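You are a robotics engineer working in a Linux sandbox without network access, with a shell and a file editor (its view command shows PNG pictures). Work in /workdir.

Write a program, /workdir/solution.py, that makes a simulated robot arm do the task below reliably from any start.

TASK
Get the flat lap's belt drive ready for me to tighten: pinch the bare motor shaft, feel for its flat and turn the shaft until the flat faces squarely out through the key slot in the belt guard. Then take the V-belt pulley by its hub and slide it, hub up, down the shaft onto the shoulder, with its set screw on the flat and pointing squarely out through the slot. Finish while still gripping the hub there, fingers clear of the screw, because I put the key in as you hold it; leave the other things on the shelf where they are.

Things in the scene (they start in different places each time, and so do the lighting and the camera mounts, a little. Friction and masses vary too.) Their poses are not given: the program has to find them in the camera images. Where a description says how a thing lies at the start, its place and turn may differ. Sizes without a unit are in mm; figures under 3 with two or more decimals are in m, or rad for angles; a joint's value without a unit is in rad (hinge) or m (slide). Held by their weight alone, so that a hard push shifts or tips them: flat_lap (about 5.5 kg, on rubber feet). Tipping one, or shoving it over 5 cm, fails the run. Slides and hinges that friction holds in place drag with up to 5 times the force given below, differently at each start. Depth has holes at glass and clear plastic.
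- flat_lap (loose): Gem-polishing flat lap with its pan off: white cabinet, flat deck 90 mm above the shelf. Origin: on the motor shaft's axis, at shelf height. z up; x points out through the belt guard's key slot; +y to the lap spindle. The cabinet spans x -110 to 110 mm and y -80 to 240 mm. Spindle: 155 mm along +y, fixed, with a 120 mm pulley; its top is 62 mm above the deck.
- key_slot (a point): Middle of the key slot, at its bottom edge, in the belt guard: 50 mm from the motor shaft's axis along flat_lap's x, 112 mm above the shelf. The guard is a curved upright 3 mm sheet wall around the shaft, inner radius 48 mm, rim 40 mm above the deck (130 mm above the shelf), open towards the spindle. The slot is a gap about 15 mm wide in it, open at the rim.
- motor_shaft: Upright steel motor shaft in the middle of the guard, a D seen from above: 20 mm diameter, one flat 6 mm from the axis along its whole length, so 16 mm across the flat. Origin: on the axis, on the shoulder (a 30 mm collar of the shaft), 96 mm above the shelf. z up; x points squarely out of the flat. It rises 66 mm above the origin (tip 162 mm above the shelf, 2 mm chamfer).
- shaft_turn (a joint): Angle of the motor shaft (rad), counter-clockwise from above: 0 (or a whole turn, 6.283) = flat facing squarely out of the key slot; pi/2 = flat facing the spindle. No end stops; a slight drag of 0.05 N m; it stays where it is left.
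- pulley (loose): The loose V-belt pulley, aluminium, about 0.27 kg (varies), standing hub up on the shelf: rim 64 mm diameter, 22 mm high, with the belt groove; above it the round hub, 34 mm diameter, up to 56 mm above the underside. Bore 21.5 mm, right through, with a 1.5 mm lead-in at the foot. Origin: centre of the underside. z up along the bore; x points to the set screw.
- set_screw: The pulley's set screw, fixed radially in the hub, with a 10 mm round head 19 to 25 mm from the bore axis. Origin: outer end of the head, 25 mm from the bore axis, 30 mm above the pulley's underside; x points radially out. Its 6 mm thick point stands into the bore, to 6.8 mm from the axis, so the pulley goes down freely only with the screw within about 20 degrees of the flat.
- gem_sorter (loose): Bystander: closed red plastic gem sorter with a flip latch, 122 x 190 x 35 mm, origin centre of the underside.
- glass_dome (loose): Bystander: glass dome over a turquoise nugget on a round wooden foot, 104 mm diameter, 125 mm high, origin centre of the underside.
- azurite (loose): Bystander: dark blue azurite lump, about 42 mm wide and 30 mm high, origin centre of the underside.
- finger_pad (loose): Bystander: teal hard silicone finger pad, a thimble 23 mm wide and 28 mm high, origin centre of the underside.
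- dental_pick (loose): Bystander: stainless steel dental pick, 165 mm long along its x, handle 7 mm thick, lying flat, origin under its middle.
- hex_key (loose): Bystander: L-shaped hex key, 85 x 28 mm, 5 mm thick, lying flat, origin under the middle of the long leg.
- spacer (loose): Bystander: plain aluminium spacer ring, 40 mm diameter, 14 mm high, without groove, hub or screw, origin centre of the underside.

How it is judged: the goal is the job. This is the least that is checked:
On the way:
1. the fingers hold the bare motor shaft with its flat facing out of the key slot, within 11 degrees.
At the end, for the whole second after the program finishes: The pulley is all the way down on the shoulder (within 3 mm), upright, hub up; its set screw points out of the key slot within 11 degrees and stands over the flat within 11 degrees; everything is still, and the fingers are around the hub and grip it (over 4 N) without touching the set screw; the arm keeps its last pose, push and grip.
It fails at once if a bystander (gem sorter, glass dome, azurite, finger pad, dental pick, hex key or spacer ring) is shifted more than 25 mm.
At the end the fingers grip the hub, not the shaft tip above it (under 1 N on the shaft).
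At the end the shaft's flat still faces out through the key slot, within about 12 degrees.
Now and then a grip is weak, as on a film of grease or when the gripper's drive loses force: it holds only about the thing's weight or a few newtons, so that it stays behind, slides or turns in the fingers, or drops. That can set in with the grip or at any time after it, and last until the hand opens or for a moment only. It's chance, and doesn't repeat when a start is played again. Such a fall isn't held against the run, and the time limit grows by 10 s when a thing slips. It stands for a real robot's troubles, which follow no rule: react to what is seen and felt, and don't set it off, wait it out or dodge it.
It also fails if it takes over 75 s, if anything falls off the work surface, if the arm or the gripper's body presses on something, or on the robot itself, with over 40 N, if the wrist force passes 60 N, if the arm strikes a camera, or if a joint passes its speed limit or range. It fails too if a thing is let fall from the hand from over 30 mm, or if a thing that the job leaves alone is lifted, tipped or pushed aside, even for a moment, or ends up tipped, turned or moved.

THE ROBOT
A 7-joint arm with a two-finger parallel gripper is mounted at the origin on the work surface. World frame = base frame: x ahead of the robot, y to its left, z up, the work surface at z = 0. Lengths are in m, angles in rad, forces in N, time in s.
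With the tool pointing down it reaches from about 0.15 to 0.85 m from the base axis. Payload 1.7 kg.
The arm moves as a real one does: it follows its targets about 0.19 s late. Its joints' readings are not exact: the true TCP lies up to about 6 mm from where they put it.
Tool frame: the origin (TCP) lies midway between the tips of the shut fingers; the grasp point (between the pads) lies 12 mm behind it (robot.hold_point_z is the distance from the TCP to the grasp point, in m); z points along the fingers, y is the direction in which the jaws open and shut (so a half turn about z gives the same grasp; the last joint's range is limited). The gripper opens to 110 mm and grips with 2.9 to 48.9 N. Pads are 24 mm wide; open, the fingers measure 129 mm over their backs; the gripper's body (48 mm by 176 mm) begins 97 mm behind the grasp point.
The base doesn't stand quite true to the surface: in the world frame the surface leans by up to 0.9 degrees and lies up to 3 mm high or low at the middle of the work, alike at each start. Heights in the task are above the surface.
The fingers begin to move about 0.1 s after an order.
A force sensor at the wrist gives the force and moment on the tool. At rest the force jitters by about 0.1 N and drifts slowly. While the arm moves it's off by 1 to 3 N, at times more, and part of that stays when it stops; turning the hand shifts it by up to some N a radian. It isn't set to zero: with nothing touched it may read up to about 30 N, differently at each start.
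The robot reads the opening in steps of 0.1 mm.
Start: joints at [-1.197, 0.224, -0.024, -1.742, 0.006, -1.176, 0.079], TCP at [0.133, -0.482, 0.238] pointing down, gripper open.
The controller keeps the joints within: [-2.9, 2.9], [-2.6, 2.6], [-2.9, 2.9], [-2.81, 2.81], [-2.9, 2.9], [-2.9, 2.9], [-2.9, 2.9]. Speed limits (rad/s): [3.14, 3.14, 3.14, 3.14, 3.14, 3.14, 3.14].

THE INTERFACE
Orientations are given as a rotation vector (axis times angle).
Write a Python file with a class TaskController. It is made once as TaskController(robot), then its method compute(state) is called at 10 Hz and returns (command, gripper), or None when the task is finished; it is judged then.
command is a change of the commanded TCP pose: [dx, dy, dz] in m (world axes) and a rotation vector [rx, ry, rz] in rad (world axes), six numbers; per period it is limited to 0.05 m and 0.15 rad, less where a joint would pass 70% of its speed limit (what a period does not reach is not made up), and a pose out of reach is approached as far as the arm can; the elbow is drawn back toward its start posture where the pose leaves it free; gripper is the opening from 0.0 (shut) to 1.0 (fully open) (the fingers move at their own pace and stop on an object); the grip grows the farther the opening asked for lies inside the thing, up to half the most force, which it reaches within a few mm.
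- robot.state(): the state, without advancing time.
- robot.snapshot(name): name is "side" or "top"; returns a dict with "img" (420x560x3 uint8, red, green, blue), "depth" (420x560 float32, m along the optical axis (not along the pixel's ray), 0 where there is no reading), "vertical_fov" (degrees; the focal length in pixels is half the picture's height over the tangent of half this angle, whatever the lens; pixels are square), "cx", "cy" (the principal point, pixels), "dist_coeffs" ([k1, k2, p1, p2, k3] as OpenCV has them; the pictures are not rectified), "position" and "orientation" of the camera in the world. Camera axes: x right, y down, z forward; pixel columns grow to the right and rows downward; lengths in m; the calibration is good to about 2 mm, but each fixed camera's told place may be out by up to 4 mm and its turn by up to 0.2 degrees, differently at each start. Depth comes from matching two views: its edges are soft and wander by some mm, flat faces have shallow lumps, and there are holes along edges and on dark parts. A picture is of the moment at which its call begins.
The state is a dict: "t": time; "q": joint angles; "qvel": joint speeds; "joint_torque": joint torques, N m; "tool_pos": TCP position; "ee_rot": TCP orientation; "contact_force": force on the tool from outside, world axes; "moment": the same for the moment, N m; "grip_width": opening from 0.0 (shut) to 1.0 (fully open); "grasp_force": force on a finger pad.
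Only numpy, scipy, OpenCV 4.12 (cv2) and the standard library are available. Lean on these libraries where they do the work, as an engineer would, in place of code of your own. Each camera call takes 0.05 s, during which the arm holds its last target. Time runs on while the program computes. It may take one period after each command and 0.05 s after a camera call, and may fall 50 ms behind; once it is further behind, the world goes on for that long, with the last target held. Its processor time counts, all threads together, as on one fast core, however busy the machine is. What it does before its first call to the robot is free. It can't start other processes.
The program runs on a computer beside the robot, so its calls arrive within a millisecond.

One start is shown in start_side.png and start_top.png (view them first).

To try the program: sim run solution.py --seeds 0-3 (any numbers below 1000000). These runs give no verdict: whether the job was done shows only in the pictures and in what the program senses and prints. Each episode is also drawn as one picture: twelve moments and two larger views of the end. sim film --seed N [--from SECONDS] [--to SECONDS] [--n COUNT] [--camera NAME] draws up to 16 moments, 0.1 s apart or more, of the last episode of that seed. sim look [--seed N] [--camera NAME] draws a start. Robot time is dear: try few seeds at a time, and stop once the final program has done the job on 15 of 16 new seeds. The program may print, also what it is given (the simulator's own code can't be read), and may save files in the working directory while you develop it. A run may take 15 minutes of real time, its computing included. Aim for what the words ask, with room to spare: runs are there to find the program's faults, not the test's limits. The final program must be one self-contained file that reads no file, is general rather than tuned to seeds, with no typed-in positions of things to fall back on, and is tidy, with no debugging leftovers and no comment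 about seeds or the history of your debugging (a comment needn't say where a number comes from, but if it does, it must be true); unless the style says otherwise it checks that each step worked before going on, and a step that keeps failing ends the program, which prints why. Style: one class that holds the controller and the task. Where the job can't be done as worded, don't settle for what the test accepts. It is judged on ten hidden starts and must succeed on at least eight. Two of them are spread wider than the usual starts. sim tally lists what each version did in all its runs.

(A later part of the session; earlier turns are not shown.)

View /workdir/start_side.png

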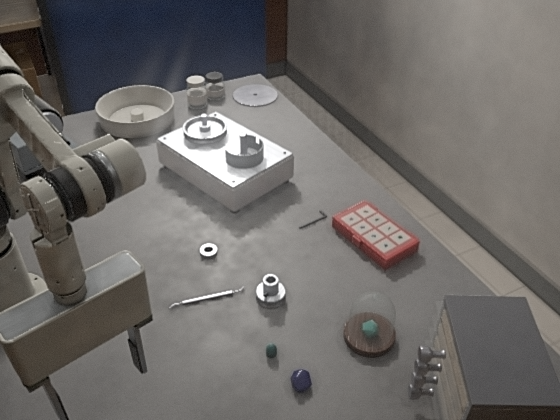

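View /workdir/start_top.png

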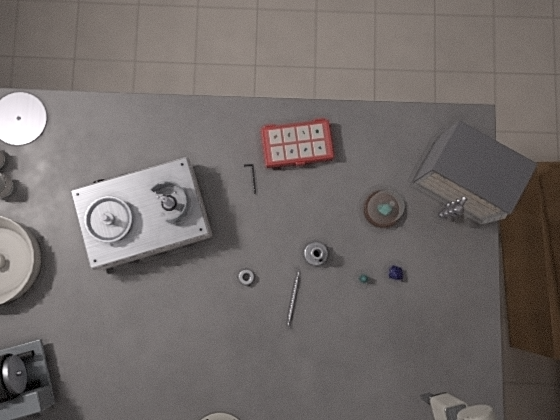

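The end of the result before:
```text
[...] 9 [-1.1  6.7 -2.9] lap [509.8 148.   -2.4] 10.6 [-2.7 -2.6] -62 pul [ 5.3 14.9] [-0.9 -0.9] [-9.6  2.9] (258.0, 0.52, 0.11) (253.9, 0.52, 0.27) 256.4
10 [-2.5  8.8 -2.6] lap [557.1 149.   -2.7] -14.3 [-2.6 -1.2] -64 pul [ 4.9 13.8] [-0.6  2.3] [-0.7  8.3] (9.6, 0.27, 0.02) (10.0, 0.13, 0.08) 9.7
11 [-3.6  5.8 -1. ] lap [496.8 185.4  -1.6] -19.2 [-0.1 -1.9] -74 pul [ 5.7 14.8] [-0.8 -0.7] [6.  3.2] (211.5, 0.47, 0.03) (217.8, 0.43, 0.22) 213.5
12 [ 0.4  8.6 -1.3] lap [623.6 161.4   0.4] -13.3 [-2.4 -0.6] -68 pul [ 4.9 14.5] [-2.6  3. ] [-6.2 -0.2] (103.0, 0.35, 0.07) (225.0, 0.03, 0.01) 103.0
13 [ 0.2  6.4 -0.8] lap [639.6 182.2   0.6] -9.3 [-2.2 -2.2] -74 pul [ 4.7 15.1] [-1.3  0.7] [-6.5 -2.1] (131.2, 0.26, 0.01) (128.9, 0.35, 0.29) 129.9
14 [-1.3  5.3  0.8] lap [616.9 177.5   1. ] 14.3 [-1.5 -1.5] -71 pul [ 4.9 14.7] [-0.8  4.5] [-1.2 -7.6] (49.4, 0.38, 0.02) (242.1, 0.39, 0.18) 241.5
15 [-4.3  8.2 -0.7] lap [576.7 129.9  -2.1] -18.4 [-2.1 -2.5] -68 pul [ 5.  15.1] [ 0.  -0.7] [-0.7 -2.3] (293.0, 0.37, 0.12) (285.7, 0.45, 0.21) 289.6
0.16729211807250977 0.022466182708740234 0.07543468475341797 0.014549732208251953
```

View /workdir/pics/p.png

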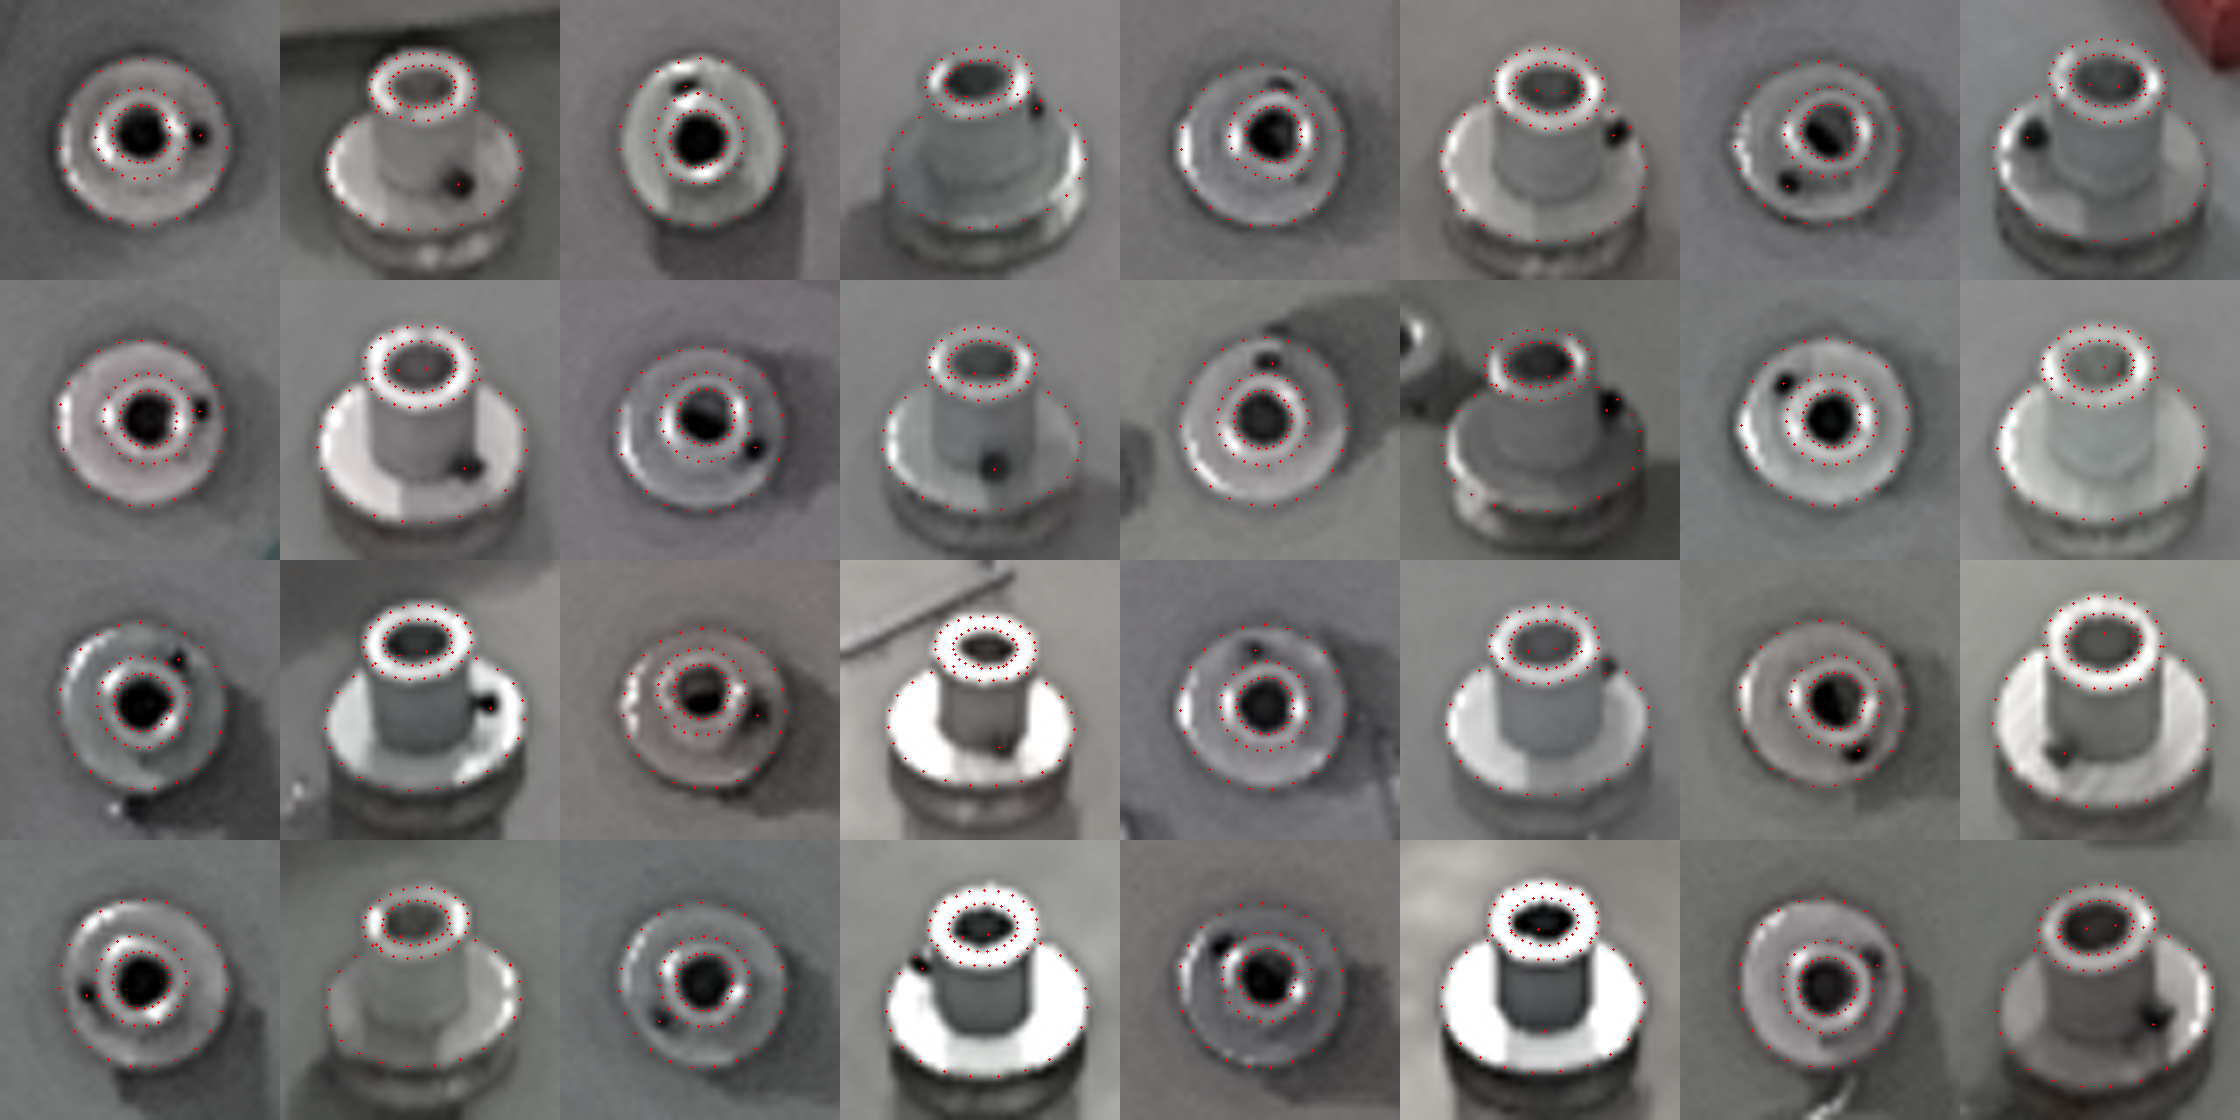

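```bash
cd /workdir; cat > exp_body.py <<'E'
import pickle
class TaskController(P):
    def __init__(s,robot):
        s.robot=robot;s.gen=s.run();s.log=[];s.tag='';s.open=0.11
    def compute(s,st):
        s.st=st
        if not hasattr(s,'pos'):
            s.pos=np.array(st['tool_pos']);s.rot=Rotation.from_rotvec(st['ee_rot'])
        s.log.append(dict(st,tag=s.tag,cmd=s.pos.copy(),crot=s.rot.as_rotvec(),open=s.open))
        try: return next(s.gen)
        except StopIteration:
            pickle.dump(s.log,open('/workdir/data/log.pkl','wb'));return None
    def step(s,pos=None,yaw=None):
        pos=s.pos if pos is None else np.array(pos);s.yaw=s.yaw if yaw is None else yaw
        rot=s.lean*Rotation.from_rotvec([0,0,s.yaw])*Rotation.from_rotvec([np.pi,0,0])
        c=np.r_[pos-s.pos,(rot*s.rot.inv()).as_rotvec()];s.pos=pos;s.rot=rot
        yield c,s.open/.11
    def wait(s,n):
        for _ in range(n): yield from s.step()
    def move(s,pos=None,yaw=None,v=.3,w=1.0):
        p0,y0=s.pos.copy(),s.yaw;pos=p0 if pos is None else pos;yaw=y0 if yaw is None else yaw
        n=int(np.ceil(max(np.linalg.norm(pos-p0)/v,abs(yaw-y0)/w,.2)*1.4/.1))
        for k in range(1,n+1):
            u=k/n;u=u*u*(3-2*u);yield from s.step(p0+u*(pos-p0),y0+u*(yaw-y0))
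    def run(s):
        t=s._picture('top');c=s._cloud(t);s._fit_shelf(c);H=s._height_map(c);o,ly=s._find_lap(t,H)
        x=s.rot.apply([1,0,0]);s.yaw=np.arctan2(x[1],x[0]);print(o,ly)
        s.open=0;s.tag='go'
        yield from s.move(s.pos+[0,0,.04]);yield from s.move(o+.24*s.up,ly);yield from s.move(o+.175*s.up);yield from s.wait(8)
        s.tag='touch';f0=s.st['contact_force']
        while (s.st['contact_force']-f0)[2]<4 and s.pos[2]>.145: yield from s.step(s.pos-.001*s.up)
        yield from s.wait(5);s.tag='up'
        yield from s.move(o+.18*s.up);s.open=.04;yield from s.wait(6);yield from s.move(o+.138*s.up);yield from s.wait(6)
        for a in(0,60,120):
            s.tag='rot';yield from s.move(o+.138*s.up,ly+np.radians(a));yield from s.wait(6)
            s.tag='pinch%d'%a;s.open=0.0;yield from s.wait(12)
            n=heading(s.yaw+np.pi/2)
            if a==0:
                s.tag='sweep'
                for d in [.0005]*4+[0]*4+[-.0005]*8+[0]*4+[.0005]*4+[0]*4: yield from s.step(s.pos+d*n)
            s.tag='open';s.open=.036;yield from s.wait(6)
E
cat per.py exp_body.py > exp.py; sim run exp.py --seeds 0-0
cat > pl.py <<'E'
import pickle,sys,numpy as np
from scipy.spatial.transform import Rotation as R
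np.set_printoptions(precision=2,suppress=True,linewidth=200,floatmode='fixed',sign=' ')
L=pickle.load(open(sys.argv[1],'rb'));a,b=float(sys.argv[2]),float(sys.argv[3])
f0=L[0]['contact_force'];m0=L[0]['moment']
for l in L:
  if a<=l['t']<=b:
    x=R.from_rotvec(l['ee_rot']).apply([1,0,0]);e=(R.from_rotvec(l['ee_rot'])*R.from_rotvec(l['crot']).inv()).as_rotvec()
    print('%.1f %-7s'%(l['t'],l['tag'][:7]),l['cmd']*1e3,(l['tool_pos']-l['cmd'])*1e3,'y%.1f'%np.degrees(np.arctan2(x[1],x[0])),np.degrees(e),'F',l['contact_force']-f0,'M',(l['moment']-m0)*10,'o%.1f w%.1f g%.1f'%(l['open']*1e3,l['grip_width']*110,l['grasp_force']))
E
python3 pl.py data/log.pkl 3.5 30
```

```text
seed 0: ran (23.86 s, 0.06 s of it while the program computed)
  peaks (forces smoothed over 0.04 s; joint_speed as a share of its limit): {'wrist_N': 18.17, 'joint_speed': 0.3}
  printed:
    [ 0.63108555  0.06079893 -0.00195254] -0.3363857717444638
seed 0 drawn, picture: /workdir/pics/film_17_0.png
1 run
3.6 go      [ 603.94   28.92  240.27] [-22.81 -23.33   2.51] y-24.6 [-0.04 -0.08 -2.30] F [-5.39 -3.26 -0.75] M [-2.36  1.48 -0.66] o0.0 w0.5 g0.0
3.7 go      [ 613.52   39.29  239.49] [-19.88 -19.88   2.23] y-23.2 [-0.02 -0.08 -1.97] F [-7.35 -2.13 -0.95] M [-2.47  1.40 -0.64] o0.0 w0.5 g0.0
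3.8 go      [ 621.21   47.63  238.87] [-16.64 -15.29   1.97] y-21.9 [ 0.02 -0.09 -1.52] F [-5.89 -1.80  0.74] M [-2.38  1.45 -0.68] o0.0 w0.5 g0.0
3.9 go      [ 626.88   53.77  238.42] [-13.03 -11.47   1.71] y-21.0 [ 0.04 -0.08 -1.17] F [-6.22 -1.58 -0.11] M [-2.44  1.48 -0.61] o0.0 w0.5 g0.0
4.0 go      [ 630.38   57.56  238.14] [-9.03 -8.49  1.24] y-20.3 [ 0.02 -0.07 -0.86] F [-6.83 -1.26 -0.32] M [-2.64  1.41 -0.69] o0.0 w0.5 g0.0
4.1 go      [ 631.58   58.86  238.04] [-4.96 -4.85  0.69] y-19.8 [ 0.01 -0.05 -0.48] F [-6.51 -2.11  0.82] M [-2.53  1.43 -0.70] o0.0 w0.5 g0.0
4.2 go      [ 631.56   58.94  227.88] [-1.73 -2.39 10.35] y-19.4 [-0.07 -0.07 -0.16] F [-6.38 -3.07  0.22] M [-2.49  1.20 -0.76] o0.0 w0.5 g0.0
4.3 go      [ 631.51   59.12  205.54] [ 0.15 -1.49 28.70] y-19.3 [-0.07 -0.16 -0.07] F [-6.45 -2.73  1.93] M [-2.68  1.42 -0.74] o0.0 w0.5 g0.0
4.4 go      [ 631.46   59.30  183.20] [ 1.46 -1.12 37.88] y-19.3 [-0.04 -0.29 -0.05] F [-6.98 -2.10 -0.12] M [-2.76  1.46 -0.80] o0.0 w0.5 g0.0
4.5 go      [ 631.44   59.39  173.04] [ 0.79 -1.10 27.99] y-19.3 [-0.06 -0.13 -0.04] F [-5.76 -1.14 -1.42] M [-2.75  1.46 -0.79] o0.0 w0.5 g0.0
4.6 go      [ 631.44   59.39  173.04] [-0.23 -1.09 11.07] y-19.3 [-0.07  0.07 -0.02] F [-6.15 -0.76 -1.66] M [-2.75  1.51 -0.69] o0.0 w0.5 g0.0
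4.7 go      [ 631.44   59.39  173.04] [-0.46 -0.85  3.17] y-19.3 [-0.06  0.11 -0.01] F [-6.64 -2.53 -0.57] M [-2.76  1.60 -0.66] o0.0 w0.5 g0.0
4.8 go      [ 631.44   59.39  173.04] [ 0.10 -0.57  1.49] y-19.3 [-0.04 -0.02 -0.01] F [-6.92 -2.20  0.05] M [-2.86  1.42 -0.75] o0.0 w0.5 g0.0
4.9 go      [ 631.44   59.39  173.04] [-0.21 -0.47  0.83] y-19.3 [-0.04 -0.03  0.00] F [-6.79 -2.22 -0.02] M [-2.82  1.50 -0.74] o0.0 w0.5 g0.0
5.0 go      [ 631.44   59.39  173.04] [-0.48 -0.45  0.39] y-19.3 [-0.04 -0.00  0.01] F [-6.89 -1.96  0.09] M [-2.71  1.56 -0.73] o0.0 w0.5 g0.0
5.1 go      [ 631.44   59.39  173.04] [-0.22 -0.40  0.38] y-19.3 [-0.03 -0.03  0.00] F [-6.89 -2.09 -0.15] M [-2.83  1.50 -0.74] o0.0 w0.5 g0.0
5.2 go      [ 631.44   59.39  173.04] [-0.08 -0.36  0.35] y-19.3 [-0.02 -0.04  0.00] F [-7.18 -2.16 -0.13] M [-2.77  1.52 -0.69] o0.0 w0.5 g0.0
5.3 go      [ 631.44   59.39  173.04] [-0.03 -0.34  0.28] y-19.3 [-0.02 -0.03  0.00] F [-6.88 -2.13  0.13] M [-2.78  1.51 -0.78] o0.0 w0.5 g0.0
5.4 touch   [ 631.44   59.39  172.04] [ 0.01 -0.33  1.23] y-19.3 [-0.02 -0.03 -0.00] F [-6.96 -1.98  0.38] M [-2.72  1.58 -0.76] o0.0 w0.5 g0.0
5.5 touch   [ 631.44   59.40  171.04] [ 0.08 -0.32  1.82] y-19.3 [-0.02 -0.04 -0.00] F [-7.14 -2.35  0.23] M [-2.80  1.46 -0.72] o0.0 w0.5 g0.0
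5.6 touch   [ 631.44   59.41  170.04] [ 0.05 -0.32  1.94] y-19.3 [-0.02 -0.04  0.00] F [-6.70 -2.07  0.47] M [-2.75  1.45 -0.79] o0.0 w0.5 g0.0
5.7 touch   [ 631.44   59.42  169.04] [ 0.02 -0.32  1.95] y-19.3 [-0.02 -0.03  0.00] F [-6.64 -1.91  0.18] M [-2.80  1.46 -0.67] o0.0 w0.5 g0.0
5.8 touch   [ 631.43   59.43  168.04] [ 0.03 -0.32  1.96] y-19.3 [-0.02 -0.03  0.00] F [-6.70 -2.39  0.18] M [-2.69  1.52 -0.82] o0.0 w0.5 g0.0
5.9 touch   [ 631.43   59.43  167.04] [ 0.04 -0.32  1.97] y-19.3 [-0.02 -0.03  0.00] F [-6.81 -2.06  0.13] M [-2.71  1.56 -0.79] o0.0 w0.5 g0.0
6.0 touch   [ 631.43   59.44  166.04] [ 0.04 -0.32  1.99] y-19.3 [-0.02 -0.03 -0.00] F [-6.67 -1.85  0.03] M [-2.82  1.43 -0.73] o0.0 w0.5 g0.0
6.1 touch   [ 631.43   59.45  165.04] [ 0.05 -0.32  2.00] y-19.3 [-0.02 -0.03  0.00] F [-6.67 -1.96  0.17] M [-2.63  1.39 -0.73] o0.0 w0.5 g0.0
6.2 touch   [ 631.42   59.46  164.04] [ 0.08 -0.32  2.02] y-19.3 [-0.01 -0.04 -0.00] F [-6.97 -1.94  0.24] M [-2.74  1.53 -0.81] o0.0 w0.5 g0.0
6.3 touch   [ 631.42   59.47  163.04] [ 0.12 -0.31  2.06] y-19.3 [-0.01 -0.04 -0.00] F [-7.15 -2.22  0.19] M [-2.78  1.49 -0.84] o0.0 w0.5 g0.0
6.4 touch   [ 631.42   59.47  162.04] [ 0.19 -0.30  2.11] y-19.3 [-0.01 -0.05 -0.00] F [-6.82 -2.06 -0.02] M [-2.74  1.38 -0.69] o0.0 w0.5 g0.0
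6.5 touch   [ 631.42   59.48  161.04] [ 0.27 -0.29  2.17] y-19.3 [-0.01 -0.06 -0.00] F [-6.86 -2.14 -0.10] M [-2.67  1.45 -0.67] o0.0 w0.5 g0.0
6.6 touch   [ 631.42   59.49  160.04] [ 0.37 -0.28  2.25] y-19.3 [-0.01 -0.07 -0.00] F [-7.29 -2.56 -0.02] M [-2.72  1.49 -0.65] o0.0 w0.5 g0.0
6.7 touch   [ 631.41   59.50  159.04] [ 0.49 -0.26  2.34] y-19.3 [-0.01 -0.08 -0.00] F [-6.48 -1.92  0.23] M [-2.60  1.42 -0.78] o0.0 w0.5 g0.0
6.8 touch   [ 631.41   59.51  158.04] [ 0.62 -0.25  2.44] y-19.3 [-0.00 -0.10 -0.01] F [-6.90 -2.06  0.36] M [-2.61  1.54 -0.69] o0.0 w0.5 g0.0
6.9 touch   [ 631.41   59.52  157.04] [ 0.57 -0.25  2.40] y-19.3 [-0.00 -0.09 -0.00] F [-6.97 -2.09  0.90] M [-2.63  1.34 -0.74] o0.0 w0.5 g0.4
7.0 touch   [ 631.41   59.52  156.04] [ 0.62 -0.28  3.27] y-19.3 [-0.02 -0.13  0.01] F [-8.16 -1.66  7.46] M [-1.67  4.29 -0.67] o0.0 w0.5 g3.7
7.1 touch   [ 631.41   59.52  156.04] [ 0.64 -0.29  3.18] y-19.3 [-0.02 -0.17  0.01] F [-8.91 -1.52 11.85] M [-1.08  6.53 -0.62] o0.0 w0.5 g5.9
7.2 touch   [ 631.41   59.52  156.04] [ 0.65 -0.29  3.16] y-19.3 [-0.03 -0.21  0.02] F [-9.01 -1.30 13.45] M [-0.96  6.81 -0.48] o0.0 w0.5 g6.6
7.3 touch   [ 631.41   59.52  156.04] [ 0.65 -0.29  3.16] y-19.3 [-0.03 -0.23  0.02] F [-9.29 -1.54 13.36] M [-1.02  6.80 -0.58] o0.0 w0.5 g6.6
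7.4 touch   [ 631.41   59.52  156.04] [ 0.66 -0.29  3.15] y-19.3 [-0.03 -0.23  0.02] F [-9.09 -1.55 13.28] M [-0.94  6.97 -0.60] o0.0 w0.5 g6.6
7.5 touch   [ 631.41   59.52  156.04] [ 0.66 -0.29  3.15] y-19.3 [-0.03 -0.23  0.02] F [-9.33 -1.43 13.51] M [-0.96  6.96 -0.57] o0.0 w0.5 g6.6
7.6 up      [ 631.42   59.48  161.75] [ 0.66 -0.24 -2.52] y-19.3 [-0.03 -0.23  0.02] F [-9.23 -1.71 11.34] M [-1.44  7.34 -0.56] o0.0 w0.5 g5.6
7.7 up      [ 631.44   59.39  172.34] [  0.33  -0.13 -12.75] y-19.3 [-0.01 -0.15  0.01] F [-6.97 -1.95 -0.49] M [-2.71  1.37 -0.70] o0.0 w0.5 g0.0
7.8 up      [ 631.45   59.35  178.04] [ -1.13  -0.26 -14.57] y-19.3 [-0.03  0.20  0.01] F [-7.32 -1.56 -0.05] M [-2.72  1.48 -0.69] o0.0 w0.5 g0.0
7.9 up      [ 631.45   59.35  178.04] [-0.15 -0.29 -6.70] y-19.3 [-0.02  0.07  0.00] F [-6.26 -1.89  1.14] M [-2.78  1.42 -0.69] o40.0 w0.5 g0.0
8.0 up      [ 631.45   59.35  178.04] [ 0.42 -0.28 -1.80] y-19.3 [-0.01 -0.07 -0.00] F [-6.90 -1.86  0.18] M [-2.72  1.51 -0.63] o40.0 w10.3 g0.0
8.1 up      [ 631.45   59.35  178.04] [ 0.08 -0.31 -0.58] y-19.3 [-0.01 -0.03 -0.00] F [-6.77 -1.91 -0.26] M [-2.77  1.49 -0.76] o40.0 w25.7 g0.0
8.2 up      [ 631.45   59.35  178.04] [-0.11 -0.33 -0.29] y-19.3 [-0.02 -0.01 -0.00] F [-6.95 -2.05 -0.04] M [-2.81  1.44 -0.72] o40.0 w37.7 g0.0
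8.3 up      [ 631.45   59.35  178.04] [-0.06 -0.32  0.02] y-19.3 [-0.02 -0.02  0.00] F [-6.45 -2.09  0.01] M [-2.79  1.49 -0.73] o40.0 w39.8 g0.0
8.4 up      [ 631.45   59.35  178.04] [ 0.01 -0.31  0.29] y-19.3 [-0.02 -0.04  0.00] F [-6.92 -2.40 -0.01] M [-2.80  1.45 -0.64] o40.0 w40.0 g0.0
8.5 up      [ 631.43   59.43  167.15] [ 0.00 -0.41 11.33] y-19.3 [-0.02 -0.05 -0.00] F [-7.03 -1.94  0.10] M [-2.81  1.65 -0.65] o40.0 w40.0 g0.0
8.6 up      [ 631.39   59.60  146.93] [ 1.61 -0.39 28.32] y-19.3 [ 0.01 -0.31 -0.01] F [-6.63 -2.64  1.17] M [-2.75  1.41 -0.78] o40.0 w40.0 g0.0
8.7 up      [ 631.37   59.68  136.04] [ 1.48 -0.35 25.89] y-19.3 [ 0.01 -0.28 -0.01] F [-6.48 -4.27 -0.91] M [-2.78  1.52 -0.68] o40.0 w40.0 g0.0
8.8 up      [ 631.37   59.68  136.04] [-0.27 -0.38 10.18] y-19.3 [-0.02  0.04  0.00] F [-5.10 -1.41 -0.47] M [-2.74  1.44 -0.87] o40.0 w40.0 g0.0
8.9 up      [ 631.37   59.68  136.04] [-0.91 -0.40  2.17] y-19.3 [-0.04  0.17  0.00] F [-7.40 -2.05 -1.41] M [-2.71  1.50 -0.80] o40.0 w40.0 g0.0
9.0 up      [ 631.37   59.68  136.04] [-0.11 -0.33  0.79] y-19.3 [-0.02  0.03  0.00] F [-6.84 -2.35  0.06] M [-2.77  1.42 -0.69] o40.0 w40.0 g0.0
9.1 up      [ 631.37   59.68  136.04] [ 0.30 -0.29  0.82] y-19.3 [-0.01 -0.06 -0.00] F [-7.11 -2.10  0.18] M [-2.82  1.58 -0.69] o40.0 w40.0 g0.0
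9.2 up      [ 631.37   59.68  136.04] [ 0.34 -0.28  0.85] y-19.3 [-0.01 -0.09 -0.00] F [-6.85 -2.05  0.14] M [-2.78  1.53 -0.69] o40.0 w40.0 g0.0
9.3 up      [ 631.37   59.68  136.04] [ 0.23 -0.29  0.70] y-19.3 [-0.01 -0.08 -0.00] F [-7.06 -2.18  0.18] M [-2.79  1.58 -0.74] o40.0 w40.0 g0.0
9.4 rot     [ 631.37   59.68  136.04] [ 0.06 -0.31  0.45] y-19.3 [-0.01 -0.05 -0.00] F [-6.97 -1.89  0.13] M [-2.82  1.44 -0.69] o40.0 w40.0 g0.0
9.5 rot     [ 631.37   59.68  136.04] [-0.10 -0.33  0.24] y-19.3 [-0.02 -0.03  0.00] F [-6.91 -2.12  0.22] M [-2.77  1.45 -0.66] o40.0 w40.0 g0.0
9.6 rot     [ 631.37   59.68  136.04] [-0.25 -0.36  0.07] y-19.3 [-0.02 -0.01  0.00] F [-6.69 -1.94  0.17] M [-2.81  1.55 -0.73] o40.0 w40.0 g0.0
9.7 rot     [ 631.37   59.68  136.04] [-0.40 -0.37 -0.06] y-19.3 [-0.02  0.01  0.00] F [-6.78 -2.37  0.18] M [-2.78  1.54 -0.76] o40.0 w40.0 g0.0
9.8 rot     [ 631.37   59.68  136.04] [-0.53 -0.39 -0.17] y-19.3 [-0.03  0.03  0.00] F [-6.87 -2.27  0.20] M [-2.84  1.44 -0.71] o40.0 w40.0 g0.0
9.9 rot     [ 631.37   59.68  136.04] [-0.49 -0.38 -0.16] y-19.3 [-0.03  0.02  0.00] F [-7.26 -2.21  0.02] M [-2.72  1.59 -0.74] o40.0 w40.0 g0.0
10.0 rot     [ 631.37   59.68  136.04] [-0.23 -0.35  0.03] y-19.3 [-0.02 -0.01  0.00] F [-6.94 -2.20  0.13] M [-2.73  1.56 -0.85] o40.0 w40.0 g0.0
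10.1 rot     [ 631.37   59.68  136.04] [-0.09 -0.33  0.13] y-19.3 [-0.02 -0.02  0.00] F [-6.64 -1.86  0.24] M [-2.79  1.51 -0.67] o40.0 w40.0 g0.0
10.2 rot     [ 631.37   59.68  136.04] [-0.03 -0.32  0.17] y-19.3 [-0.02 -0.03  0.00] F [-6.89 -2.01  0.14] M [-2.80  1.50 -0.69] o40.0 w40.0 g0.0
10.3 pinch0  [ 631.37   59.68  136.04] [ 0.02 -0.32  0.20] y-19.3 [-0.02 -0.03 -0.00] F [-7.13 -2.06  0.16] M [-2.85  1.45 -0.69] o0.0 w40.0 g0.0
10.4 pinch0  [ 631.37   59.68  136.04] [ 0.05 -0.31  0.21] y-19.3 [-0.02 -0.04 -0.00] F [-6.86 -2.32  0.21] M [-2.76  1.49 -0.84] o0.0 w30.0 g0.0
10.5 pinch0  [ 631.37   59.68  136.04] [ 0.85  1.89  0.22] y-19.3 [ 0.23 -0.17 -0.05] F [-6.76 -1.09 -0.34] M [-3.60  2.07 -2.11] o0.0 w15.9 g24.6
10.6 pinch0  [ 631.37   59.68  136.04] [ 0.82  1.86  0.21] y-19.3 [ 0.18 -0.16 -0.01] F [-5.27  1.12 -0.77] M [ 3.39 -2.06 -2.49] o0.0 w15.9 g24.4
10.7 pinch0  [ 631.37   59.68  136.04] [ 0.81  1.83  0.22] y-19.3 [ 0.17 -0.16  0.01] F [-4.23  2.01 -1.19] M [ 5.92 -3.48 -2.56] o0.0 w15.9 g24.4
10.8 pinch0  [ 631.37   59.68  136.04] [ 0.81  1.82  0.22] y-19.2 [ 0.15 -0.15  0.04] F [-4.35  2.74 -1.39] M [ 7.59 -3.89 -2.62] o0.0 w15.9 g24.4
10.9 pinch0  [ 631.37   59.68  136.04] [ 0.81  1.81  0.22] y-19.2 [ 0.13 -0.15  0.06] F [-4.28  3.09 -1.33] M [ 8.04 -3.84 -2.76] o0.0 w15.9 g24.4
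11.0 pinch0  [ 631.37   59.68  136.04] [ 0.82  1.80  0.22] y-19.2 [ 0.11 -0.15  0.08] F [-4.36  3.32 -1.53] M [ 8.63 -3.70 -2.70] o0.0 w15.9 g24.4
11.1 pinch0  [ 631.37   59.68  136.04] [ 0.81  1.81  0.22] y-19.2 [ 0.11 -0.15  0.08] F [-4.26  3.00 -1.51] M [ 8.38 -3.72 -2.73] o0.0 w15.9 g24.4
11.2 pinch0  [ 631.37   59.68  136.04] [ 0.81  1.80  0.22] y-19.2 [ 0.11 -0.15  0.08] F [-4.59  3.24 -1.33] M [ 8.33 -3.66 -2.73] o0.0 w15.9 g24.4
11.3 pinch0  [ 631.37   59.68  136.04] [ 0.82  1.80  0.21] y-19.2 [ 0.11 -0.15  0.08] F [-4.48  3.07 -1.38] M [ 8.45 -3.66 -2.76] o0.0 w15.9 g24.4
11.4 pinch0  [ 631.37   59.68  136.04] [ 0.82  1.81  0.21] y-19.2 [ 0.11 -0.15  0.08] F [-4.53  3.33 -1.38] M [ 8.37 -3.62 -2.78] o0.0 w15.9 g24.4
11.5 sweep   [ 631.53   60.16  136.04] [ 0.65  1.33  0.21] y-19.2 [ 0.11 -0.15  0.08] F [-4.27  3.11 -1.29] M [ 8.32 -3.49 -2.73] o0.0 w15.9 g24.4
11.6 sweep   [ 631.70   60.63  136.04] [ 0.49  0.86  0.22] y-19.2 [ 0.09 -0.14  0.08] F [-4.68  2.65 -1.20] M [ 7.39 -3.31 -2.80] o0.0 w15.9 g24.4
11.7 sweep   [ 631.86   61.10  136.04] [ 0.33  0.40  0.21] y-19.2 [ 0.06 -0.12  0.09] F [-4.89  2.10 -0.94] M [ 6.41 -2.68 -2.80] o0.0 w15.9 g24.5
11.8 sweep   [ 632.03   61.57  136.04] [ 0.15 -0.08  0.21] y-19.2 [ 0.03 -0.10  0.08] F [-4.84  2.34 -1.24] M [ 6.74 -2.83 -2.71] o0.0 w15.9 g24.5
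11.9 sweep   [ 632.03   61.57  136.04] [ 0.15 -0.08  0.20] y-19.2 [ 0.01 -0.07  0.06] F [-4.92  2.42 -1.00] M [ 6.69 -2.65 -2.63] o0.0 w15.9 g24.5
12.0 sweep   [ 632.03   61.57  136.04] [ 0.15 -0.09  0.21] y-19.2 [ 0.00 -0.06  0.03] F [-4.71  2.22 -1.31] M [ 6.71 -2.90 -2.61] o0.0 w15.9 g24.5
12.1 sweep   [ 632.03   61.57  136.04] [ 0.14 -0.09  0.20] y-19.3 [ 0.00 -0.05  0.02] F [-4.60  2.46 -1.38] M [ 6.97 -3.04 -2.72] o0.0 w15.9 g24.5
12.2 sweep   [ 632.03   61.57  136.04] [ 0.14 -0.09  0.21] y-19.3 [ 0.00 -0.05  0.00] F [-4.71  2.69 -1.56] M [ 7.29 -3.29 -2.63] o0.0 w15.9 g24.5
12.3 sweep   [ 631.86   61.10  136.04] [ 0.30  0.38  0.21] y-19.3 [ 0.00 -0.05 -0.01] F [-4.40  2.68 -1.60] M [ 7.48 -3.59 -2.47] o0.0 w15.9 g24.5
12.4 sweep   [ 631.70   60.63  136.04] [ 0.46  0.85  0.21] y-19.3 [ 0.02 -0.05 -0.02] F [-3.67  2.99 -2.13] M [ 8.20 -4.93 -2.60] o0.0 w15.9 g24.5
12.5 sweep   [ 631.53   60.16  136.04] [ 0.60  1.31  0.21] y-19.3 [ 0.04 -0.05 -0.00] F [-3.28  3.65 -2.04] M [ 9.20 -6.56 -2.58] o0.0 w15.9 g24.5
12.6 sweep   [ 631.37   59.68  136.04] [ 0.77  1.78  0.21] y-19.3 [ 0.06 -0.05  0.01] F [-3.14  4.03 -1.75] M [ 9.98 -6.47 -2.69] o0.0 w15.9 g24.5
12.7 sweep   [ 631.20   59.21  136.04] [ 0.95  2.25  0.20] y-19.2 [ 0.08 -0.06  0.03] F [-3.00  4.53 -1.12] M [10.86 -6.13 -2.77] o0.0 w15.9 g24.5
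12.8 sweep   [ 631.04   58.74  136.04] [ 1.12  2.72  0.20] y-19.2 [ 0.11 -0.06  0.05] F [-3.43  4.73 -1.00] M [11.55 -5.75 -2.79] o0.0 w15.9 g24.4
12.9 sweep   [ 630.87   58.27  136.04] [ 1.29  3.19  0.20] y-19.2 [ 0.13 -0.07  0.07] F [-3.65  5.19 -1.03] M [12.41 -5.41 -2.79] o0.0 w15.9 g24.4
13.0 sweep   [ 630.71   57.80  136.04] [ 1.46  3.66  0.19] y-19.2 [ 0.15 -0.08  0.09] F [-3.55  5.60 -0.31] M [13.06 -5.17 -2.94] o0.0 w15.9 g24.4
13.1 sweep   [ 630.71   57.80  136.04] [ 1.46  3.65  0.18] y-19.2 [ 0.17 -0.09  0.11] F [-3.46  5.98 -0.12] M [13.84 -5.63 -2.94] o0.0 w15.9 g24.4
13.2 sweep   [ 630.71   57.80  136.04] [ 1.46  3.65  0.18] y-19.1 [ 0.19 -0.10  0.12] F [-3.32  6.20 -0.00] M [14.39 -5.92 -3.02] o0.0 w15.9 g24.4
13.3 sweep   [ 630.71   57.80  136.04] [ 1.46  3.65  0.18] y-19.1 [ 0.20 -0.11  0.12] F [-3.13  6.53 -0.00] M [14.83 -5.88 -3.12] o0.0 w15.9 g24.4
13.4 sweep   [ 630.71   57.80  136.04] [ 1.46  3.65  0.18] y-19.2 [ 0.22 -0.11  0.12] F [-3.29  6.91  0.03] M [15.28 -5.95 -3.02] o0.0 w15.9 g24.4
13.5 sweep   [ 630.87   58.27  136.04] [ 1.30  3.17  0.18] y-19.2 [ 0.23 -0.11  0.11] F [-3.22  7.06  0.13] M [15.69 -6.12 -3.05] o0.0 w15.9 g24.4
13.6 sweep   [ 631.04   58.74  136.04] [ 1.13  2.71  0.18] y-19.2 [ 0.23 -0.11  0.10] F [-3.03  6.59  0.08] M [14.96 -6.59 -2.83] o0.0 w15.9 g24.4
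13.7 sweep   [ 631.20   59.21  136.04] [ 0.95  2.24  0.19] y-19.2 [ 0.21 -0.11  0.11] F [-2.25  5.96 -0.63] M [13.87 -7.80 -3.01] o0.0 w15.9 g24.4
13.8 sweep   [ 631.37   59.68  136.04] [ 0.77  1.78  0.20] y-19.2 [ 0.20 -0.12  0.08] F [-1.98  5.35 -1.47] M [12.38 -8.69 -2.98] o0.0 w15.9 g24.4
13.9 sweep   [ 631.37   59.68  136.04] [ 0.77  1.79  0.21] y-19.2 [ 0.18 -0.12  0.06] F [-1.77  4.58 -2.23] M [11.07 -9.47 -2.86] o0.0 w15.9 g24.4
14.0 sweep   [ 631.37   59.68  136.04] [ 0.77  1.80  0.23] y-19.2 [ 0.17 -0.12  0.04] F [-1.80  4.53 -2.90] M [10.72 -9.73 -2.80] o0.0 w15.9 g24.4
14.1 sweep   [ 631.37   59.68  136.04] [ 0.76  1.80  0.23] y-19.2 [ 0.17 -0.13  0.04] F [-1.28  4.61 -3.49] M [ 10.75 -10.16  -2.81] o0.0 w15.9 g24.4
14.2 sweep   [ 631.37   59.68  136.04] [ 0.76  1.79  0.23] y-19.2 [ 0.16 -0.13  0.04] F [-1.20  4.57 -3.66] M [ 10.93 -10.25  -2.78] o0.0 w15.9 g24.4
14.3 open    [ 631.37   59.68  136.04] [ 0.77  1.79  0.22] y-19.2 [ 0.16 -0.13  0.04] F [-1.99  4.58 -3.02] M [11.08 -8.81 -2.85] o36.0 w15.9 g24.4
14.4 open    [ 631.37   59.68  136.04] [-0.39 -1.43  0.48] y-19.2 [-0.16  0.07  0.03] F [-7.21 -2.74 -0.09] M [-3.06  1.55 -0.78] o36.0 w25.9 g0.0
14.5 open    [ 631.37   59.68  136.04] [-0.40 -2.30  0.54] y-19.3 [-0.20  0.07 -0.04] F [-6.70 -2.12  0.03] M [-2.61  1.31 -0.74] o36.0 w34.7 g0.0
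14.6 open    [ 631.37   59.68  136.04] [-0.36 -2.30  0.54] y-19.3 [-0.20  0.07 -0.04] F [-6.77 -2.20  0.21] M [-2.75  1.51 -0.71] o36.0 w35.9 g0.0
14.7 open    [ 631.37   59.68  136.04] [-0.05 -2.13  0.53] y-19.3 [-0.18  0.01 -0.05] F [-7.11 -2.05 -0.05] M [-2.71  1.43 -0.70] o36.0 w36.0 g0.0
14.8 open    [ 631.37   59.68  136.04] [-0.05 -1.91  0.41] y-19.3 [-0.14 -0.00 -0.07] F [-6.78 -2.06  0.00] M [-2.64  1.43 -0.70] o36.0 w36.0 g0.0
14.9 rot     [ 631.37   59.68  136.04] [-0.05 -1.50  0.30] y-19.3 [-0.10 -0.00 -0.79] F [-7.12 -2.30 -0.25] M [-2.85  1.49 -0.77] o36.0 w36.0 g0.0
15.0 rot     [ 631.37   59.68  136.04] [-0.08 -0.68  0.09] y-18.8 [-0.05  0.02 -2.48] F [-7.10 -2.15  0.40] M [-2.84  1.41 -0.65] o36.0 w36.0 g0.0
15.1 rot     [ 631.37   59.68  136.04] [-0.23 -0.08 -0.43] y-17.5 [ 0.01  0.08 -4.49] F [-7.24 -1.85  0.44] M [-2.82  1.50 -0.90] o36.0 w36.0 g0.0
15.2 rot     [ 631.37   59.68  136.04] [-0.28 -0.09 -0.64] y-15.1 [-0.00  0.12 -6.36] F [-7.97 -1.91 -0.08] M [-3.08  1.54 -0.83] o36.0 w36.0 g0.0
15.3 rot     [ 631.37   59.68  136.04] [-0.27 -0.12 -0.63] y-11.7 [-0.01  0.13 -7.94] F [-7.72 -2.89 -0.26] M [-3.15  1.46 -0.95] o36.0 w36.0 g0.0
15.4 rot     [ 631.37   59.68  136.04] [-0.28 -0.13 -0.63] y-7.3 [-0.00  0.14 -9.17] F [-7.45 -3.94 -0.46] M [-3.54  1.34 -0.91] o36.0 w36.0 g0.0
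15.5 rot     [ 631.37   59.68  136.04] [-0.28 -0.13 -0.63] y-2.3 [  0.00   0.15 -10.03] F [-7.64 -2.98  0.76] M [-3.80  1.37 -0.94] o36.0 w36.0 g0.0
15.6 rot     [ 631.37   59.68  136.04] [-0.29 -0.14 -0.63] y3.2 [  0.01   0.15 -10.50] F [-8.55 -5.61  0.13] M [-4.04  1.17 -1.13] o36.0 w36.0 g0.0
15.7 rot     [ 631.37   59.68  136.04] [-0.28 -0.15 -0.62] y9.0 [  0.01   0.15 -10.59] F [-7.34 -6.09 -0.54] M [-4.27  0.97 -1.18] o36.0 w36.0 g0.0
15.8 rot     [ 631.37   59.68  136.04] [-0.25 -0.14 -0.62] y14.9 [  0.02   0.14 -10.30] F [-7.71 -6.11 -0.00] M [-4.51  0.86 -1.15] o36.0 w36.0 g0.0
15.9 rot     [ 631.37   59.68  136.04] [-0.19 -0.14 -0.61] y20.6 [ 0.03  0.13 -9.62] F [-8.55 -6.46 -0.51] M [-4.76  0.61 -1.27] o36.0 w36.0 g0.0
16.0 rot     [ 631.37   59.68  136.04] [-0.13 -0.13 -0.60] y25.9 [ 0.04  0.11 -8.57] F [-8.88 -7.09 -0.49] M [-5.03  0.48 -1.42] o36.0 w36.0 g0.0
16.1 rot     [ 631.37   59.68  136.04] [-0.06 -0.12 -0.59] y30.7 [ 0.06  0.09 -7.12] F [-8.26 -8.68  0.35] M [-5.21  0.22 -1.46] o36.0 w36.0 g0.0
16.2 rot     [ 631.37   59.68  136.04] [-0.00 -0.10 -0.58] y34.7 [ 0.07  0.06 -5.30] F [-9.03 -8.74  0.14] M [-5.41  0.14 -1.45] o36.0 w36.0 g0.0
16.3 rot     [ 631.37   59.68  136.04] [ 0.03 -0.10 -0.58] y37.6 [ 0.08  0.04 -3.08] F [-8.67 -9.37 -0.22] M [-5.50 -0.12 -1.51] o36.0 w36.0 g0.0
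16.4 rot     [ 631.37   59.68  136.04] [ 0.03 -0.09 -0.58] y39.5 [ 0.08  0.02 -1.26] F [-8.62 -9.75  0.05] M [-5.55 -0.10 -1.54] o36.0 w36.0 g0.0
16.5 rot     [ 631.37   59.68  136.04] [-0.16 -0.32 -0.59] y40.3 [ 0.04  0.02 -0.39] F [-9.05 -9.70  0.36] M [-5.65 -0.28 -1.53] o36.0 w36.0 g0.0
16.6 rot     [ 631.37   59.68  136.04] [-0.59 -0.65 -0.50] y40.6 [ 0.02  0.04 -0.13] F [-9.08 -9.62 -0.13] M [-5.52 -0.27 -1.53] o36.0 w36.0 g0.0
16.7 rot     [ 631.37   59.68  136.04] [-0.25 -0.63  0.15] y40.7 [ 0.02 -0.03 -0.04] F [-8.91 -9.37  0.17] M [-5.60 -0.36 -1.53] o36.0 w36.0 g0.0
16.8 rot     [ 631.37   59.68  136.04] [ 0.05 -0.41  0.78] y40.7 [ 0.02 -0.09 -0.01] F [-9.03 -9.15  0.02] M [-5.42 -0.20 -1.49] o36.0 w36.0 g0.0
16.9 rot     [ 631.37   59.68  136.04] [ 0.15 -0.29  0.94] y40.7 [ 0.02 -0.10  0.01] F [-8.78 -9.51  0.01] M [-5.45 -0.24 -1.48] o36.0 w36.0 g0.0
17.0 pinch60 [ 631.37   59.68  136.04] [ 0.11 -0.25  0.70] y40.7 [ 0.02 -0.08  0.01] F [-8.93 -9.55 -0.13] M [-5.67 -0.25 -1.51] o0.0 w36.0 g0.0
17.1 pinch60 [ 631.37   59.68  136.04] [-1.85  2.07  0.36] y40.7 [ 0.25  0.23 -0.02] F [-17.38  -3.33   8.45] M [ 9.70 18.54 -1.68] o0.0 w26.1 g5.4
17.2 pinch60 [ 631.37   59.68  136.04] [-3.98  4.60  0.33] y40.9 [ 0.32  0.53  0.16] F [-18.64  -1.94   6.92] M [10.95 20.63 -1.74] o0.0 w19.3 g24.4
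17.3 pinch60 [ 631.37   59.68  136.04] [-3.98  4.61  0.33] y40.9 [ 0.30  0.51  0.18] F [-17.97  -2.94   6.85] M [ 8.98 19.63 -1.82] o0.0 w19.3 g24.4
17.4 pinch60 [ 631.37   59.68  136.04] [-3.98  4.61  0.32] y40.9 [ 0.30  0.50  0.18] F [-18.16  -3.14   6.72] M [ 8.95 19.46 -1.79] o0.0 w19.3 g24.4
17.5 pinch60 [ 631.37   59.68  136.04] [-3.97  4.61  0.32] y40.9 [ 0.30  0.50  0.18] F [-18.04  -2.89   6.69] M [ 8.92 19.64 -1.82] o0.0 w19.3 g24.4
17.6 pinch60 [ 631.37   59.68  136.04] [-3.98  4.61  0.32] y40.9 [ 0.30  0.51  0.18] F [-18.11  -3.18   6.68] M [ 8.85 19.62 -1.76] o0.0 w19.3 g24.4
17.7 pinch60 [ 631.37   59.68  136.04] [-3.97  4.61  0.31] y40.9 [ 0.30  0.50  0.18] F [-18.03  -2.95   6.70] M [ 8.85 19.50 -1.83] o0.0 w19.3 g24.4
17.8 pinch60 [ 631.37   59.68  136.04] [-3.97  4.61  0.31] y40.9 [ 0.31  0.51  0.18] F [-18.04  -3.04   6.79] M [ 8.90 19.49 -1.78] o0.0 w19.3 g24.4
17.9 pinch60 [ 631.37   59.68  136.04] [-3.97  4.61  0.31] y40.9 [ 0.31  0.50  0.18] F [-17.88  -2.90   6.47] M [ 8.89 19.43 -1.73] o0.0 w19.3 g24.4
18.0 pinch60 [ 631.37   59.68  136.04] [-3.96  4.61  0.30] y40.9 [ 0.31  0.50  0.18] F [-17.88  -3.14   6.45] M [ 8.89 19.40 -1.84] o0.0 w19.3 g24.4
18.1 pinch60 [ 631.37   59.68  136.04] [-3.96  4.61  0.30] y40.9 [ 0.31  0.51  0.18] F [-17.88  -3.14   6.42] M [ 8.85 19.39 -1.73] o0.0 w19.3 g24.4
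18.2 open    [ 631.37   59.68  136.04] [-3.96  4.61  0.30] y40.9 [ 0.31  0.50  0.18] F [-17.96  -3.07   6.72] M [ 8.93 19.35 -1.73] o36.0 w19.3 g24.4
18.3 open    [ 631.37   59.68  136.04] [-1.04  1.56  0.41] y40.8 [ 0.10  0.08  0.10] F [-8.86 -9.96 -0.24] M [-5.77 -0.51 -1.49] o36.0 w29.2 g0.0
18.4 open    [ 631.37   59.68  136.04] [ 0.02 -0.71  0.44] y40.7 [-0.02 -0.02 -0.01] F [-8.77 -9.60  0.59] M [-5.70 -0.18 -1.46] o36.0 w35.1 g0.0
18.5 open    [ 631.37   59.68  136.04] [-0.02 -0.87  0.25] y40.7 [-0.02 -0.01 -0.01] F [-9.04 -9.50  0.03] M [-5.51 -0.27 -1.49] o36.0 w35.9 g0.0
18.6 open    [ 631.37   59.68  136.04] [-0.04 -0.63  0.19] y40.7 [ 0.00 -0.01 -0.01] F [-9.22 -9.49  0.30] M [-5.56 -0.22 -1.48] o36.0 w36.0 g0.0
18.7 open    [ 631.37   59.68  136.04] [ 0.01 -0.51  0.21] y40.7 [ 0.01 -0.02 -0.00] F [-8.70 -9.47 -0.20] M [-5.59 -0.27 -1.62] o36.0 w36.0 g0.0
18.8 rot     [ 631.37   59.68  136.04] [ 0.03 -0.43  0.23] y40.8 [ 0.01 -0.02 -0.73] F [-8.95 -9.42  0.23] M [-5.60 -0.24 -1.59] o36.0 w36.0 g0.0
18.9 rot     [ 631.37   59.68  136.04] [ 0.04 -0.39  0.24] y41.2 [ 0.01 -0.01 -2.45] F [-8.80 -8.91 -0.01] M [-5.65 -0.21 -1.55] o36.0 w36.0 g0.0
19.0 rot     [ 631.37   59.68  136.04] [ 0.07 -0.37  0.23] y42.5 [ 0.02  0.01 -4.51] F [-8.76 -9.47  0.15] M [-5.71 -0.33 -1.60] o36.0 w36.0 g0.0
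19.1 rot     [ 631.37   59.68  136.04] [ 0.58 -0.09  0.17] y44.9 [ 0.03  0.01 -6.39] F [ -8.97 -10.28   0.41] M [-5.68 -0.51 -1.57] o36.0 w36.0 g0.0
19.2 rot     [ 631.37   59.68  136.04] [ 0.74  0.12 -0.25] y48.3 [ 0.04  0.05 -7.97] F [ -9.50 -10.67   0.47] M [-5.76 -0.60 -1.64] o36.0 w36.0 g0.0
19.3 rot     [ 631.37   59.68  136.04] [ 0.68  0.15 -0.46] y52.7 [ 0.04  0.08 -9.19] F [ -9.67 -10.93  -0.17] M [-5.79 -0.77 -1.56] o36.0 w36.0 g0.0
19.4 rot     [ 631.37   59.68  136.04] [ 0.72  0.15 -0.47] y57.7 [  0.04   0.08 -10.05] F [ -8.40 -12.09  -1.54] M [-5.96 -1.10 -1.49] o36.0 w36.0 g0.0
19.5 rot     [ 631.37   59.68  136.04] [ 0.78  0.15 -0.47] y63.2 [  0.05   0.08 -10.52] F [ -8.32 -11.88  -0.17] M [-5.88 -1.50 -1.65] o36.0 w36.0 g0.0
19.6 rot     [ 631.37   59.68  136.04] [ 0.86  0.17 -0.47] y69.0 [  0.06   0.07 -10.62] F [ -6.83 -13.37  -0.24] M [-5.92 -1.79 -1.66] o36.0 w36.0 g0.0
19.7 rot     [ 631.37   59.68  136.04] [ 0.96  0.19 -0.48] y74.8 [  0.07   0.06 -10.33] F [ -6.93 -12.46   0.09] M [-5.86 -1.98 -1.64] o36.0 w36.0 g0.0
19.8 rot     [ 631.37   59.68  136.04] [ 1.07  0.21 -0.47] y80.5 [ 0.09  0.03 -9.65] F [ -6.47 -14.01   0.28] M [-5.94 -2.36 -1.62] o36.0 w36.0 g0.0
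19.9 rot     [ 631.37   59.68  136.04] [ 1.18  0.24 -0.47] y85.9 [ 0.10  0.01 -8.59] F [ -5.81 -14.89  -0.65] M [-5.82 -2.72 -1.53] o36.0 w36.0 g0.0
20.0 rot     [ 631.37   59.68  136.04] [ 1.14  0.23 -0.47] y90.7 [ 0.10  0.01 -7.15] F [ -4.77 -14.88   0.77] M [-5.75 -2.97 -1.56] o36.0 w36.0 g0.0
20.1 rot     [ 631.37   59.68  136.04] [ 1.15  0.22 -0.47] y94.6 [ 0.11 -0.01 -5.32] F [ -4.13 -14.81  -0.83] M [-5.59 -3.16 -1.49] o36.0 w36.0 g0.0
20.2 rot     [ 631.37   59.68  136.04] [ 1.15  0.22 -0.46] y97.6 [ 0.11 -0.02 -3.11] F [ -3.84 -15.48   0.27] M [-5.58 -3.35 -1.54] o36.0 w36.0 g0.0
20.3 rot     [ 631.37   59.68  136.04] [ 1.13  0.25 -0.47] y99.5 [ 0.11 -0.04 -1.26] F [ -3.47 -14.86   0.27] M [-5.40 -3.45 -1.45] o36.0 w36.0 g0.0
20.4 rot     [ 631.37   59.68  136.04] [ 0.56 -0.07 -0.54] y100.3 [ 0.06  0.01 -0.41] F [ -3.90 -14.90  -0.07] M [-5.56 -3.42 -1.53] o36.0 w36.0 g0.0
20.5 rot     [ 631.37   59.68  136.04] [-0.23 -0.48 -0.67] y100.6 [ 0.04  0.07 -0.14] F [ -3.55 -14.91  -0.08] M [-5.52 -3.51 -1.52] o36.0 w36.0 g0.0
20.6 rot     [ 631.37   59.68  136.04] [-0.25 -0.51 -0.24] y100.7 [ 0.03  0.04 -0.05] F [ -3.28 -14.91  -0.06] M [-5.43 -3.58 -1.57] o36.0 w36.0 g0.0
20.7 rot     [ 631.37   59.68  136.04] [-0.01 -0.39  0.37] y100.7 [ 0.03 -0.01 -0.01] F [ -3.30 -15.01  -0.31] M [-5.47 -3.46 -1.42] o36.0 w36.0 g0.0
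20.8 rot     [ 631.37   59.68  136.04] [ 0.10 -0.32  0.87] y100.7 [ 0.03 -0.05  0.00] F [ -3.28 -14.92  -0.34] M [-5.46 -3.52 -1.53] o36.0 w36.0 g0.0
20.9 pinch12 [ 631.37   59.68  136.04] [ 0.15 -0.30  1.11] y100.7 [ 0.03 -0.07  0.00] F [ -3.27 -15.03   0.16] M [-5.32 -3.48 -1.49] o0.0 w36.0 g0.0
21.0 pinch12 [ 631.37   59.68  136.04] [-2.30 -0.79  0.75] y100.7 [-0.03  0.34 -0.01] F [-14.66 -16.43   6.70] M [-7.39 20.05 -1.12] o0.0 w26.1 g5.3
21.1 pinch12 [ 631.37   59.68  136.04] [-5.52 -1.41  0.60] y100.7 [-0.11  0.82 -0.04] F [-17.49 -15.76  11.89] M [-6.47 26.46 -0.85] o0.0 w19.2 g24.4
21.2 pinch12 [ 631.37   59.68  136.04] [-5.53 -1.40  0.63] y100.7 [-0.12  0.77 -0.02] F [-16.44 -15.84   9.32] M [-6.88 24.32 -1.01] o0.0 w19.2 g24.4
21.3 pinch12 [ 631.37   59.68  136.04] [-5.53 -1.41  0.62] y100.7 [-0.11  0.77 -0.03] F [-16.35 -15.80   9.19] M [-6.85 24.19 -0.93] o0.0 w19.2 g24.4
21.4 pinch12 [ 631.37   59.68  136.04] [-5.52 -1.40  0.62] y100.7 [-0.11  0.77 -0.03] F [-16.32 -15.68   9.23] M [-6.81 24.06 -0.94] o0.0 w19.2 g24.4
21.5 pinch12 [ 631.37   59.68  136.04] [-5.52 -1.41  0.62] y100.7 [-0.11  0.77 -0.03] F [-16.33 -15.51   8.98] M [-6.91 24.10 -1.02] o0.0 w19.2 g24.4
21.6 pinch12 [ 631.37   59.68  136.04] [-5.52 -1.40  0.61] y100.7 [-0.11  0.77 -0.03] F [-16.32 -15.68   9.25] M [-6.88 24.01 -0.96] o0.0 w19.2 g24.4
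21.7 pinch12 [ 631.37   59.68  136.04] [-5.52 -1.40  0.61] y100.7 [-0.11  0.77 -0.03] F [-16.35 -15.65   9.08] M [-6.80 24.05 -0.98] o0.0 w19.2 g24.4
21.8 pinch12 [ 631.37   59.68  136.04] [-5.51 -1.40  0.61] y100.7 [-0.11  0.77 -0.03] F [-16.41 -15.62   9.18] M [-6.89 24.01 -0.94] o0.0 w19.2 g24.4
21.9 pinch12 [ 631.37   59.68  136.04] [-5.51 -1.40  0.60] y100.7 [-0.11  0.76 -0.03] F [-16.27 -15.89   9.04] M [-6.95 23.98 -1.02] o0.0 w19.2 g24.4
22.0 pinch12 [ 631.37   59.68  136.04] [-5.51 -1.40  0.60] y100.7 [-0.11  0.76 -0.03] F [-16.05 -15.52   9.01] M [-6.80 23.97 -1.00] o0.0 w19.2 g24.4
22.1 open    [ 631.37   59.68  136.04] [-5.50 -1.40  0.60] y100.7 [-0.10  0.76 -0.03] F [-16.21 -15.58   9.08] M [-6.93 23.86 -1.00] o36.0 w19.2 g24.4
22.2 open    [ 631.37   59.68  136.04] [-1.29 -0.58  0.87] y100.7 [ 0.00  0.12 -0.00] F [ -3.74 -14.27  -0.65] M [-5.41 -3.89 -1.49] o36.0 w29.1 g0.0
22.3 open    [ 631.37   59.68  136.04] [ 0.23 -0.21  0.76] y100.7 [ 0.04 -0.04  0.01] F [ -3.51 -14.84   0.12] M [-5.36 -3.52 -1.49] o36.0 w35.1 g0.0
22.4 open    [ 631.37   59.68  136.04] [ 0.02 -0.30  0.32] y100.7 [ 0.04  0.01  0.00] F [ -3.64 -14.54   0.06] M [-5.38 -3.55 -1.40] o36.0 w35.9 g0.0
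22.5 open    [ 631.37   59.68  136.04] [-0.04 -0.34  0.19] y100.7 [ 0.03  0.02 -0.00] F [ -3.44 -14.63  -0.05] M [-5.36 -3.65 -1.52] o36.0 w36.0 g0.0
22.6 open    [ 631.37   59.68  136.04] [-0.03 -0.34  0.21] y100.7 [ 0.04  0.02 -0.00] F [ -3.41 -14.97   0.07] M [-5.38 -3.56 -1.47] o36.0 w36.0 g0.0
```

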